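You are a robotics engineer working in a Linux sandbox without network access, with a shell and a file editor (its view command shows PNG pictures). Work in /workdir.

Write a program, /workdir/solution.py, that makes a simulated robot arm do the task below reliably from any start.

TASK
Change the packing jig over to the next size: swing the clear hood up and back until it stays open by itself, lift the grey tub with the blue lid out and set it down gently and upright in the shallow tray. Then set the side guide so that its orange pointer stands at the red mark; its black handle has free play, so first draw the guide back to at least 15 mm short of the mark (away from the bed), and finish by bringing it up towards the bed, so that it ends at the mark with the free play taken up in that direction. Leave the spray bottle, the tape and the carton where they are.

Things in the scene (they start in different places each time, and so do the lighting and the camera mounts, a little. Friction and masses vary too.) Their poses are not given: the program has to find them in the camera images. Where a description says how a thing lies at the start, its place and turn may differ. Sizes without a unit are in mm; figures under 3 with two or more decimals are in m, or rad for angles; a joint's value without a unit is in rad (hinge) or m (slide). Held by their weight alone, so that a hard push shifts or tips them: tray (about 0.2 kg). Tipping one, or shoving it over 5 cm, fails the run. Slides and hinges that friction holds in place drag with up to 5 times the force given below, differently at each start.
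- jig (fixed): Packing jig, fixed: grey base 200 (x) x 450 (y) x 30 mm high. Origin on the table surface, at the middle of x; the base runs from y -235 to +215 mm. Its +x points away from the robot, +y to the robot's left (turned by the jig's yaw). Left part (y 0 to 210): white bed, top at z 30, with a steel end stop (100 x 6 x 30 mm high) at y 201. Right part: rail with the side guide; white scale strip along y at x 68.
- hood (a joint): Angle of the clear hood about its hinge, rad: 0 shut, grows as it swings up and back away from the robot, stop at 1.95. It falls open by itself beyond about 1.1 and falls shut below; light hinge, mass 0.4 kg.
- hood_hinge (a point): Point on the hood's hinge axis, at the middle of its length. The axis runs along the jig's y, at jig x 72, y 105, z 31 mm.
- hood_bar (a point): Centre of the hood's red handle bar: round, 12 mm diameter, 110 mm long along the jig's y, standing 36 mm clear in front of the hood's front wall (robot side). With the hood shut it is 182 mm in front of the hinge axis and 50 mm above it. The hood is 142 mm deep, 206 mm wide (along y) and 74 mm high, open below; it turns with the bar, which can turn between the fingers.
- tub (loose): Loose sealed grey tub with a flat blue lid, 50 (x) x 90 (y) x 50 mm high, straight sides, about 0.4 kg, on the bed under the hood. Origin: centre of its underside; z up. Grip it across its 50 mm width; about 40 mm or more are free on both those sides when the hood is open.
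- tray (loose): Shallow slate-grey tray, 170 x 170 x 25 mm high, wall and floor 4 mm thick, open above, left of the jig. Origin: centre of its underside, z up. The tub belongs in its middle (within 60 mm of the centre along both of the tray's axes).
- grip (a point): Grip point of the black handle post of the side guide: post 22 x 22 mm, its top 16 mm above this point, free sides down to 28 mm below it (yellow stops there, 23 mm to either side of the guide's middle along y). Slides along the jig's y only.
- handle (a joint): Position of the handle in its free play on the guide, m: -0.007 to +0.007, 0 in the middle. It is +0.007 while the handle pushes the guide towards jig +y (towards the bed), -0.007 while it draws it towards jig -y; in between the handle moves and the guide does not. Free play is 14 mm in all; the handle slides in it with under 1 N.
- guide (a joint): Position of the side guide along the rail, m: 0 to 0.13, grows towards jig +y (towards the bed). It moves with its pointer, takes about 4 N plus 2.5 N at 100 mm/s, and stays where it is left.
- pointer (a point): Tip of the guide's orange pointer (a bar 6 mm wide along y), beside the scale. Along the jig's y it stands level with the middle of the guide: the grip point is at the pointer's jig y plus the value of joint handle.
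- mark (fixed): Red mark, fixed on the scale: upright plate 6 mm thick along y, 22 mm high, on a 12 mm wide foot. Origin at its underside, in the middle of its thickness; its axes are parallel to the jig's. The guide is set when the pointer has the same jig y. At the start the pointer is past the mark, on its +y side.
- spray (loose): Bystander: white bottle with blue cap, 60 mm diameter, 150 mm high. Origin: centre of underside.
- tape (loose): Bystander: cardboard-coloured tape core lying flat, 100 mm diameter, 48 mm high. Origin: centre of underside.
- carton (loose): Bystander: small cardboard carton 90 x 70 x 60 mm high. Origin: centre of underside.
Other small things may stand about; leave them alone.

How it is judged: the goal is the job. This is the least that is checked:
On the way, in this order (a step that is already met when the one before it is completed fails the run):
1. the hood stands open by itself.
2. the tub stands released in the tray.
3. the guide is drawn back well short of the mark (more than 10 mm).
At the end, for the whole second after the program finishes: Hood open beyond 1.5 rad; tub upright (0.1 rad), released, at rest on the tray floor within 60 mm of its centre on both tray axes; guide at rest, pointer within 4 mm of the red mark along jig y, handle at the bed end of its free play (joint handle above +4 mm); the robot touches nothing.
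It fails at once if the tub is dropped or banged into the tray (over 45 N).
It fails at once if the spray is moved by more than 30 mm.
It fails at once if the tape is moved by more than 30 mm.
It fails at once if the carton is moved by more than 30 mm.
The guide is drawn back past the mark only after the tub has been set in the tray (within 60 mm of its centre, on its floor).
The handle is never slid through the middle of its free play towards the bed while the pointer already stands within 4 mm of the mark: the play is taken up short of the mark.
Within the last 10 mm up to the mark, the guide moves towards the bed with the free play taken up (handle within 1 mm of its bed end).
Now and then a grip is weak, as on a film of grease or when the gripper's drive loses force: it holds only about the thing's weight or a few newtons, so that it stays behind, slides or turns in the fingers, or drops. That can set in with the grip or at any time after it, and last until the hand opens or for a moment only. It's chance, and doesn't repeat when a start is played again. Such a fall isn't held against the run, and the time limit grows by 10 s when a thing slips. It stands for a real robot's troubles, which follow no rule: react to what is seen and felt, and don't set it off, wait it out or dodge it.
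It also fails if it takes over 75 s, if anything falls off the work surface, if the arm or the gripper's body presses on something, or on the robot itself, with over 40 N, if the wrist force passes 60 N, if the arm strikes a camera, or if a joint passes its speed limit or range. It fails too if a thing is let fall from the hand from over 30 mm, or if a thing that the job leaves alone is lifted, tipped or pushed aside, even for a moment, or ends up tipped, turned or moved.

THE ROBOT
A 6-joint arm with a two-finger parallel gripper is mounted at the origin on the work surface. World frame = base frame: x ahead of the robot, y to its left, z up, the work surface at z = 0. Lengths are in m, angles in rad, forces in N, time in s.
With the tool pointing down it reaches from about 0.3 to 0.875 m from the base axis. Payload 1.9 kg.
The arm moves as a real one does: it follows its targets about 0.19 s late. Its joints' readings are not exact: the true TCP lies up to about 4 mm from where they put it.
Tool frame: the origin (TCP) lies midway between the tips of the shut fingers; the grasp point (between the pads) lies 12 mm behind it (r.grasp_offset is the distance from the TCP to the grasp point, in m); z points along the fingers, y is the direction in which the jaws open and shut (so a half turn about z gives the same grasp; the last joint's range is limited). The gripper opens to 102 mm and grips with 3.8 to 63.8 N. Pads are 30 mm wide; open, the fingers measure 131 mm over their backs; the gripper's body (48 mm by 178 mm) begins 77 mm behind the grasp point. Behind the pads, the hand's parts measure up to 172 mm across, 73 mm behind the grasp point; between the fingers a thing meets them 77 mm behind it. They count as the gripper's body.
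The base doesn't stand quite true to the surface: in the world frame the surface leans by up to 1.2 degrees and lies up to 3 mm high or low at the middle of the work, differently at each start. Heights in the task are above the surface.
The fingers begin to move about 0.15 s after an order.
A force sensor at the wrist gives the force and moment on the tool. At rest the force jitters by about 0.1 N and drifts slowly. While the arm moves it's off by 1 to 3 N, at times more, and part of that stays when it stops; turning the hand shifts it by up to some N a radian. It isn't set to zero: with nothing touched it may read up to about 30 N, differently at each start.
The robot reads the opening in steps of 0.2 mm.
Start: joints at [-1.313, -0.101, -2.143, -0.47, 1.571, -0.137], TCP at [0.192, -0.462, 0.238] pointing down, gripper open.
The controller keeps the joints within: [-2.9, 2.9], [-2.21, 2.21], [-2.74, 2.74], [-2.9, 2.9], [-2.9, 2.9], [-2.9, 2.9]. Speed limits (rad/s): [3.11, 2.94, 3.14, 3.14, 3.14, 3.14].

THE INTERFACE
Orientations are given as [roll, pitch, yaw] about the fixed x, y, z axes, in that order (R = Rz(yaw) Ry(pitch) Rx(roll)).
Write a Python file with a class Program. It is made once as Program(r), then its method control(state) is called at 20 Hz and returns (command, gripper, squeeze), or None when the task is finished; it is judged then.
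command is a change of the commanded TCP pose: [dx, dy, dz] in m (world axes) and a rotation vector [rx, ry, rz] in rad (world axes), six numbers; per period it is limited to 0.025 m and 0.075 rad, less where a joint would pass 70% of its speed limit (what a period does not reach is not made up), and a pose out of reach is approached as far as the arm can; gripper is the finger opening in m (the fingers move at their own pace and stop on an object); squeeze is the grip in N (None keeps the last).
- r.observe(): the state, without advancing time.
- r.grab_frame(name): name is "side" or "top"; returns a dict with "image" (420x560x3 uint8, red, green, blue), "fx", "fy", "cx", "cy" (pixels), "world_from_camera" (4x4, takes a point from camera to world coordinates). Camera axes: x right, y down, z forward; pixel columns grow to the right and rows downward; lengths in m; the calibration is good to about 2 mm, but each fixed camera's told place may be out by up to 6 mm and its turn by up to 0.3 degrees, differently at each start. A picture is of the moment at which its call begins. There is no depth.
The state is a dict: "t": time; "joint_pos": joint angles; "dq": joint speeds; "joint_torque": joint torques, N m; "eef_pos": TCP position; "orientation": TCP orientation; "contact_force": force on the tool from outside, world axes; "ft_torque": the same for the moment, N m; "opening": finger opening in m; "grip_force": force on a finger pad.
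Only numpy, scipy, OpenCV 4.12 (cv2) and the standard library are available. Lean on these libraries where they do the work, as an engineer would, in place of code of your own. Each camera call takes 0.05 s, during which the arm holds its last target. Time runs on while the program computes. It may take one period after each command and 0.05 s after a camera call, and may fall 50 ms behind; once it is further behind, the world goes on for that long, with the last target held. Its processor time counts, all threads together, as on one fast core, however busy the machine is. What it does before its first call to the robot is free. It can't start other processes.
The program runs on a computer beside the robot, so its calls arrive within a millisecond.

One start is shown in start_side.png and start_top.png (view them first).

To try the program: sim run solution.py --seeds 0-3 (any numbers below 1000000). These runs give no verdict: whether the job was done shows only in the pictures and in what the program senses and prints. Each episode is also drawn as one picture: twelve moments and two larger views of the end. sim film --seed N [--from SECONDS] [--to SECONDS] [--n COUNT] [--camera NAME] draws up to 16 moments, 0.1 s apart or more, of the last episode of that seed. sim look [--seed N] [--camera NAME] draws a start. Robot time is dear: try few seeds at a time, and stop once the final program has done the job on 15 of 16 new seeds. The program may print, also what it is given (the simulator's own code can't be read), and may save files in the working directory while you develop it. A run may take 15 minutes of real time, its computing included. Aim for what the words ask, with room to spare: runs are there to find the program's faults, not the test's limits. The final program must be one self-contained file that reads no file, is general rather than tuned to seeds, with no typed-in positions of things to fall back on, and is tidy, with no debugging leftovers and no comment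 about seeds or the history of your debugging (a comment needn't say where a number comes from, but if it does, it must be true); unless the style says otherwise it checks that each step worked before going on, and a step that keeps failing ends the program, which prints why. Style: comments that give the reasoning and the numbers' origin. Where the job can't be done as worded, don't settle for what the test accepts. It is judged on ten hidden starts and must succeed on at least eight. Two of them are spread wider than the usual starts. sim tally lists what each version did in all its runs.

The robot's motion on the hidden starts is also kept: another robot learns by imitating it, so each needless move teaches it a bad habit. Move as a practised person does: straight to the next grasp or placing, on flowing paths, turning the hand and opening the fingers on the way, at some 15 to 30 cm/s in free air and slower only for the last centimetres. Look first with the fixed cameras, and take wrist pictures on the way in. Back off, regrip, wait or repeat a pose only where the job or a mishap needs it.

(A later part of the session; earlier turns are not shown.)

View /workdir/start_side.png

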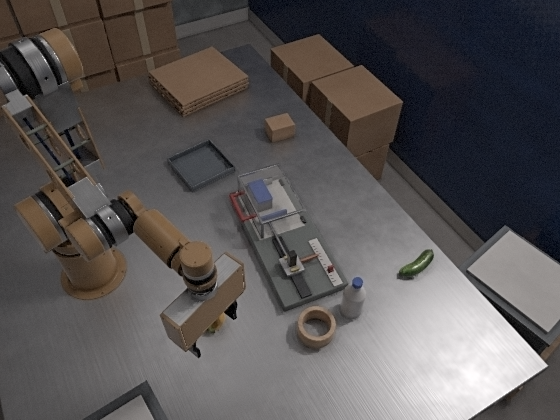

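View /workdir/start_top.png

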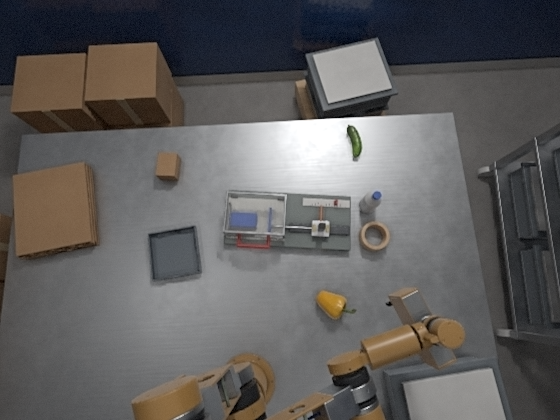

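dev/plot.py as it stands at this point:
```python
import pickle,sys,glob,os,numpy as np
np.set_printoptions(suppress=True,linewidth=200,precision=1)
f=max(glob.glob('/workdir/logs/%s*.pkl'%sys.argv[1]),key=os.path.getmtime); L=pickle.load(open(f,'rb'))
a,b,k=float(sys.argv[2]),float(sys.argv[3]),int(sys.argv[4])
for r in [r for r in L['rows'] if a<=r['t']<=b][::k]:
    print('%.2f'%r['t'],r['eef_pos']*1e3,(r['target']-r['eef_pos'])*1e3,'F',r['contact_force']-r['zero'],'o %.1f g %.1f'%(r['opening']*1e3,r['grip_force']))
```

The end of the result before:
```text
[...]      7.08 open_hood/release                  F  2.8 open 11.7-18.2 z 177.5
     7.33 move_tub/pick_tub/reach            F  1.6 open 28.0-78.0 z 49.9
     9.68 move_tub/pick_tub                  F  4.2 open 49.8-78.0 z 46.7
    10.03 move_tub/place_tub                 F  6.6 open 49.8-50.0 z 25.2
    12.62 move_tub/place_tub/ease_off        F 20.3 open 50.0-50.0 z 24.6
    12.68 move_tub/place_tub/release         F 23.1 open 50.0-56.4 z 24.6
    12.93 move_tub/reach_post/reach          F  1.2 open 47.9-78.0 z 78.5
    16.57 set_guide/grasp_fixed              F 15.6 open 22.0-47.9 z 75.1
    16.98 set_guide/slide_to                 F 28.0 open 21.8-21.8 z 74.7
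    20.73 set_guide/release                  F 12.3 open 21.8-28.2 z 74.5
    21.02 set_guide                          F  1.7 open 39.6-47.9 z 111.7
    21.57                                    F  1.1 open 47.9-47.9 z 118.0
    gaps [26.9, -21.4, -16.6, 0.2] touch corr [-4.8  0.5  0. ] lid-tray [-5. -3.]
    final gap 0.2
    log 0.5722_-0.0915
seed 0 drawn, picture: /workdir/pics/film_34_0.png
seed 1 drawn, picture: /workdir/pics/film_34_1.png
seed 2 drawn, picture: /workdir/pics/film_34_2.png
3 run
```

View /workdir/pics/film_34_1.png

```bash
cd /workdir; python3 dev/plot.py 0.572 3.7 7 2; echo; python3 dev/plot.py 0.572 11.5 13 2; echo; python3 dev/plot.py 0.572 16.5 21.3 2
```

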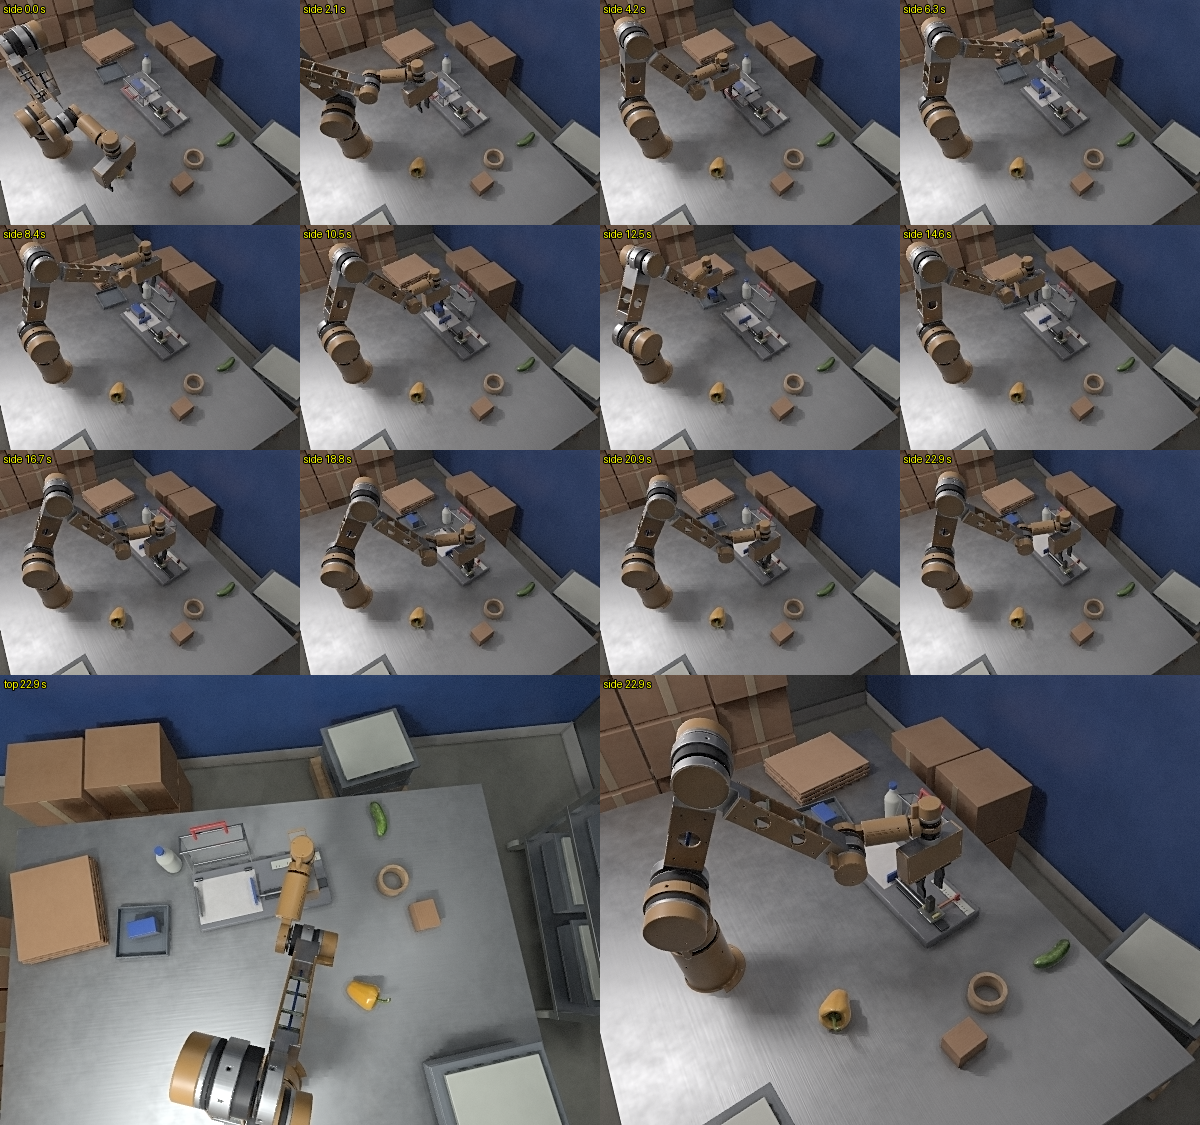

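```text
3.73 [475.8  24.7  72.7] [-0.2 -0.1 -7.7] F [-0.7 -0.   0.7] o 33.9 g 0.0
3.83 [475.5  24.5  68.2] [ 0.1  0.  -3.2] F [0. 0. 0.] o 33.9 g 0.0
3.92 [475.2  24.5  65.6] [ 0.5  0.1 -0.6] F [ 0.1  0.1 -0. ] o 33.9 g 0.0
4.03 [475.6  24.4  65.4] [ 0.1  0.1 -0.4] F [ 0.  -0.3 -0.4] o 27.6 g 0.0
4.12 [474.7  24.5  64.9] [-3.   0.5  0.1] F [-16.3   1.4  13.5] o 19.7 g 8.0
4.22 [473.5  24.7  64.3] [-2.7  0.4  0.7] F [-15.3   2.1  12.9] o 17.4 g 8.0
4.33 [471.3  24.9  64.2] [-0.4  0.2  0.8] F [-15.4   2.8  12.8] o 12.9 g 8.0
4.42 [470.7  25.   64.6] [ 1.6 -0.   5.4] F [-0.4  1.4 -2.6] o 11.7 g 9.0
4.53 [470.8  24.9  65.3] [ 5.5 -0.4 16.3] F [ 5.4  0.9 -5. ] o 11.7 g 9.0
4.62 [472.   24.7  69.3] [10.7 -0.9 26.9] F [ 6.1 -1.3 -5.7] o 11.7 g 9.0
4.72 [475.   24.3  78.4] [15.2 -1.3 31.9] F [ 0.7 -1.3 -3.6] o 11.7 g 9.0
4.83 [479.8  23.6  90.9] [18.9 -1.5 32.9] F [-8.9 -0.8  0.1] o 11.7 g 9.0
4.92 [486.1  22.7 104.2] [22.1 -1.6 32.5] F [-19.2  -2.6   5.8] o 11.9 g 9.0
5.03 [494.3  21.6 117.9] [24.3 -1.6 30.9] F [-18.8  -3.7   7.5] o 12.9 g 9.0
5.12 [504.2  20.4 131.6] [25.9 -1.5 28.5] F [-18.6  -5.3  10. ] o 14.2 g 9.0
5.22 [515.   19.  144.6] [27.4 -1.5 25.7] F [-18.6  -4.9  12.2] o 14.6 g 9.0
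5.33 [526.8  17.9 157.1] [28.8 -1.8 22.4] F [-16.7   0.3  13.5] o 12.3 g 8.5
5.42 [538.9  16.7 167.5] [31.  -2.1 19.5] F [-1.8 -3.6 -2.7] o 11.7 g 9.0
5.53 [552.   15.1 177.1] [32.7 -2.1 16.3] F [-3.6 -5.1 -1.1] o 11.7 g 9.0
5.62 [566.1  13.5 185.5] [33.8 -2.1 12.9] F [-2.9 -4.4  0.9] o 11.7 g 9.0
5.72 [580.8  12.  192.5] [34.8 -2.3  9.6] F [-2.  -4.2  2. ] o 11.7 g 9.0
5.83 [595.9  10.5 198.1] [35.6 -2.4  6.5] F [-2.3 -3.1  1.6] o 11.7 g 9.0
5.92 [611.3   9.  202.3] [36.2 -2.6  3.4] F [-2.3 -4.1  1. ] o 11.7 g 9.0
6.03 [627.    7.4 205. ] [36.5 -2.8  0.3] F [-1.3 -2.2  0.9] o 11.7 g 9.0
6.12 [643.    5.8 206.5] [36.5 -2.9 -2.8] F [-0.9 -2.2  0.8] o 11.7 g 9.0
6.22 [659.    4.2 206.6] [36.3 -2.9 -6. ] F [-0.9 -1.8  0. ] o 11.7 g 9.0
6.33 [675.    2.6 205.3] [35.8 -2.9 -9. ] F [-0.6 -1.2 -0.4] o 11.7 g 9.0
6.42 [690.8   1.  202.7] [ 35.   -2.9 -12.1] F [-0.1 -1.8 -0.5] o 11.7 g 9.0
6.53 [706.4  -0.6 198.7] [ 30.3  -2.5 -13.1] F [ 0.9 -1.9 -0.8] o 11.7 g 9.0
6.62 [720.9  -2.1 193.4] [ 21.3  -1.6 -10.6] F [ 0.2 -2.  -0.1] o 11.7 g 9.0
6.72 [732.3  -3.2 188. ] [13.8 -0.8 -7.5] F [2.2 0.1 0.3] o 11.7 g 9.0
6.83 [739.4  -4.  184.2] [10.6 -0.5 -6. ] F [ 1.7 -1.1  0.5] o 11.7 g 9.0
6.92 [744.   -4.4 181.6] [ 8.2 -0.3 -4.7] F [ 0.4 -1.5 -0.6] o 11.7 g 9.0

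11.53 [503.9 313.9 110.6] [-11.6  45.6 -30.5] F [-0.1 -0.3 -5.2] o 50.0 g 12.0
11.62 [498.4 339.  104.9] [ -6.2  20.7 -45.8] F [ 0.6  1.4 -3.5] o 50.0 g 12.0
11.72 [494.2 353.6  87.6] [ -2.    6.1 -43.1] F [-0.4  2.4 -2.9] o 50.0 g 12.0
11.82 [491.3 357.6  65.8] [  1.    2.1 -29.9] F [-0.5 -0.6 -5. ] o 50.0 g 12.0
11.93 [490.4 358.2  49.1] [  1.9   1.5 -16.8] F [ 0.  -0.1 -5. ] o 50.0 g 12.0
12.03 [490.4 358.4  38.9] [ 1.8  1.3 -8.4] F [-0.2 -0.3 -5.7] o 50.0 g 12.0
12.12 [491.5 359.   34.6] [ 0.8  0.7 -5.9] F [ 0.2 -0.3 -5.3] o 50.0 g 12.0
12.22 [492.4 359.5  32.8] [-0.2  0.2 -5.9] F [ 0.5 -0.6 -4.6] o 50.0 g 12.0
12.32 [492.8 359.7  30.9] [-0.5  0.  -5.9] F [ 0.  -0.2 -4.4] o 50.0 g 12.0
12.43 [492.7 359.6  28.6] [-0.4  0.1 -5.3] F [-0.   0.3 -4.5] o 50.0 g 12.0
12.53 [492.5 359.5  26.3] [-0.3  0.2 -4.8] F [ 0.2 -0.7 -4.6] o 50.0 g 12.0
12.62 [492.7 359.7  24.6] [0. 0. 0.] F [-10.9  -6.8  15.7] o 50.0 g 12.0
12.72 [493.  360.3  24.2] [-0.4 -0.6  0.4] F [-12.1  -6.8  16.7] o 50.0 g 12.0
12.82 [493.1 360.3  24.3] [-0.4 -0.6  0.4] F [ 0.5  0.3 -2.9] o 50.0 g 12.0
12.93 [493.3 360.4  24.9] [-0.6 -0.7  1.4] F [0. 0. 0.] o 68.3 g 0.0

16.52 [ 526.  -204.9   78.5] [-0.   0.1 -4. ] F [-0.5 -0.7 -0.3] o 47.9 g 0.0
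16.68 [ 525.7 -204.8   74.9] [ 0.3  0.  -0.4] F [-0.4  0.1  0.1] o 47.9 g 0.0
16.77 [ 526. -205.   75.] [-0.1  0.2 -0.5] F [-0.2  0.1  0.1] o 47.9 g 0.0
16.88 [ 526.2 -205.    75.2] [-0.2  0.3 -0.7] F [-0.3  0.1  0.4] o 29.5 g 0.0
16.98 [ 525.7 -205.6   75.1] [ 0.  -0.2 -0.4] F [-9.6  1.4 10.3] o 21.8 g 50.0
17.07 [ 525.7 -205.7   75.1] [-0.7 -5.1 -0.2] F [-8.5  1.4  9.9] o 21.8 g 50.0
17.18 [ 525.5 -206.4   75.1] [ -1.4 -12.2  -0.1] F [-3.5  1.   4.3] o 21.8 g 50.0
17.27 [ 525.  -210.    75.1] [ -1.8 -16.6  -0.1] F [ 0.7  1.5 -0.8] o 21.8 g 50.0
17.38 [ 524.6 -215.5   74.9] [ -2.4 -19.1   0.4] F [-12.5  16.2  19.1] o 21.8 g 50.0
17.48 [ 523.8 -222.2   74.8] [ -2.6 -20.3   0.6] F [-6.2 14.2  8.6] o 21.8 g 50.0
17.62 [ 522.5 -233.1   74.7] [ -2.2 -17.    0.8] F [-0.3 13.3  3.7] o 21.8 g 50.0
17.73 [ 521.8 -238.9   74.7] [ -2.2 -17.7   0.9] F [ 1.8 13.4  0.1] o 21.8 g 50.0
17.82 [ 521.1 -244.9   74.6] [ -2.1 -17.1   0.9] F [ 3.3 14.2 -0.8] o 21.8 g 50.0
17.93 [ 520.4 -251.1   74.5] [ -1.9 -15.2   1. ] F [ 2.7 13.4 -1.3] o 21.8 g 50.0
18.02 [ 519.8 -256.8   74.5] [ -1.6 -12.8   1.1] F [ 3.4 12.6 -1.4] o 21.8 g 50.0
18.12 [ 519.3 -261.4   74.4] [ -1.3 -10.5   1.2] F [ 4.1 13.2 -2.2] o 21.8 g 50.0
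18.23 [ 518.9 -265.    74.4] [-1.1 -8.6  1.2] F [ 4.7 12.6 -2.6] o 21.8 g 50.0
18.32 [ 518.6 -267.7   74.3] [-0.9 -7.1  1.2] F [ 4.3 12.7 -2.3] o 21.8 g 50.0
18.43 [ 518.4 -269.6   74.3] [-0.8 -5.9  1.2] F [ 3.4 12.5 -2.2] o 21.8 g 50.0
18.52 [ 518.2 -271.    74.3] [-0.7 -5.1  1.2] F [ 3.3 12.9 -2.8] o 21.8 g 50.0
18.62 [ 518.1 -272.    74.3] [-0.6 -4.6  1.2] F [ 3.3 12.2 -2.2] o 21.8 g 50.0
18.73 [ 518.1 -272.6   74.2] [-0.5 -3.9  1.3] F [ 3.3 12.5 -1.9] o 21.8 g 50.0
18.82 [ 518.  -273.1   74.2] [-0.5 -3.5  1.3] F [ 3.1 12.4 -2.2] o 21.8 g 50.0
18.98 [ 518.  -273.3   74.2] [-0.1 -0.3  1.3] F [ 3.  12.5 -2.2] o 21.8 g 50.0
19.07 [ 518.  -273.3   74.2] [0.5 5.9 1.3] F [ 2.8 12.1 -2.3] o 21.8 g 50.0
19.18 [ 517.9 -273.    74.3] [ 1.4 11.9  1. ] F [ 11.3  -1.5 -13.9] o 21.8 g 50.0
19.27 [ 518.3 -269.3   74.3] [ 1.9 14.   0.7] F [  9.7  -2.  -10.4] o 21.8 g 50.0
19.38 [ 519.  -263.8   74.4] [ 1.9 13.4  0.5] F [ 6.7 -0.5 -8.2] o 21.8 g 50.0
19.48 [ 519.5 -258.9   74.5] [ 1.9 12.4  0.1] F [  8.3 -12.9 -13.1] o 21.8 g 50.0
19.57 [ 519.9 -255.6   74.5] [ 2.2 12.4 -0.3] F [  7.5 -13.4 -12.7] o 21.8 g 50.0
19.73 [ 520.5 -250.6   74.6] [ 1.9 10.1 -0.5] F [  1.3 -13.   -5.2] o 21.8 g 50.0
19.82 [ 520.8 -248.4   74.6] [ 1.9  9.9 -0.5] F [ -1.6 -12.2  -2. ] o 21.8 g 50.0
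19.93 [ 521.1 -246.3   74.6] [ 1.8  9.6 -0.5] F [ -3.8 -11.8  -0.4] o 21.8 g 50.0
20.02 [ 521.3 -244.3   74.6] [ 1.7  9.  -0.5] F [ -4.1 -11.9   1. ] o 21.8 g 50.0
20.12 [ 521.5 -242.5   74.6] [ 1.6  8.2 -0.5] F [ -4.4 -11.9   0.9] o 21.8 g 50.0
20.23 [ 521.7 -241.1   74.6] [ 1.5  7.5 -0.5] F [ -4.4 -11.3   1.1] o 21.8 g 50.0
20.32 [ 521.8 -240.    74.6] [ 1.4  6.9 -0.5] F [ -4.7 -11.8   1.9] o 21.8 g 50.0
20.43 [ 521.9 -239.1   74.7] [ 1.3  6.6 -0.5] F [ -4.8 -11.6   1.9] o 21.8 g 50.0
20.52 [ 522.  -238.5   74.7] [ 1.3  6.2 -0.5] F [ -4.7 -11.5   1.1] o 21.8 g 50.0
20.62 [ 522.  -237.9   74.7] [ 1.2  5.6 -0.5] F [ -4.4 -11.6   1.1] o 21.8 g 50.0
20.73 [ 522.1 -237.6   74.7] [ 1.2  5.3 -0.6] F [ -3.9 -11.3   1. ] o 21.8 g 50.0
20.88 [ 522.1 -237.5   74.7] [ 1.2  5.2 -0.6] F [ -4.  -11.4   1.3] o 21.8 g 50.0
20.98 [ 522.9 -235.5   74.5] [ 0.4  3.2 -0.3] F [0.7 0.2 0.7] o 28.2 g 0.0
21.07 [ 523.1 -233.9   74. ] [0.2 1.6 5.3] F [0.2 0.6 0.3] o 44.9 g 0.0
21.18 [ 523.1 -232.9   74.5] [ 0.2  0.6 17.1] F [-0.3  0.3  0.1] o 47.7 g 0.0
21.27 [ 522.2 -232.    78.1] [ 1.1 -0.3 31. ] F [-0.4  1.4 -0.8] o 47.9 g 0.0
```

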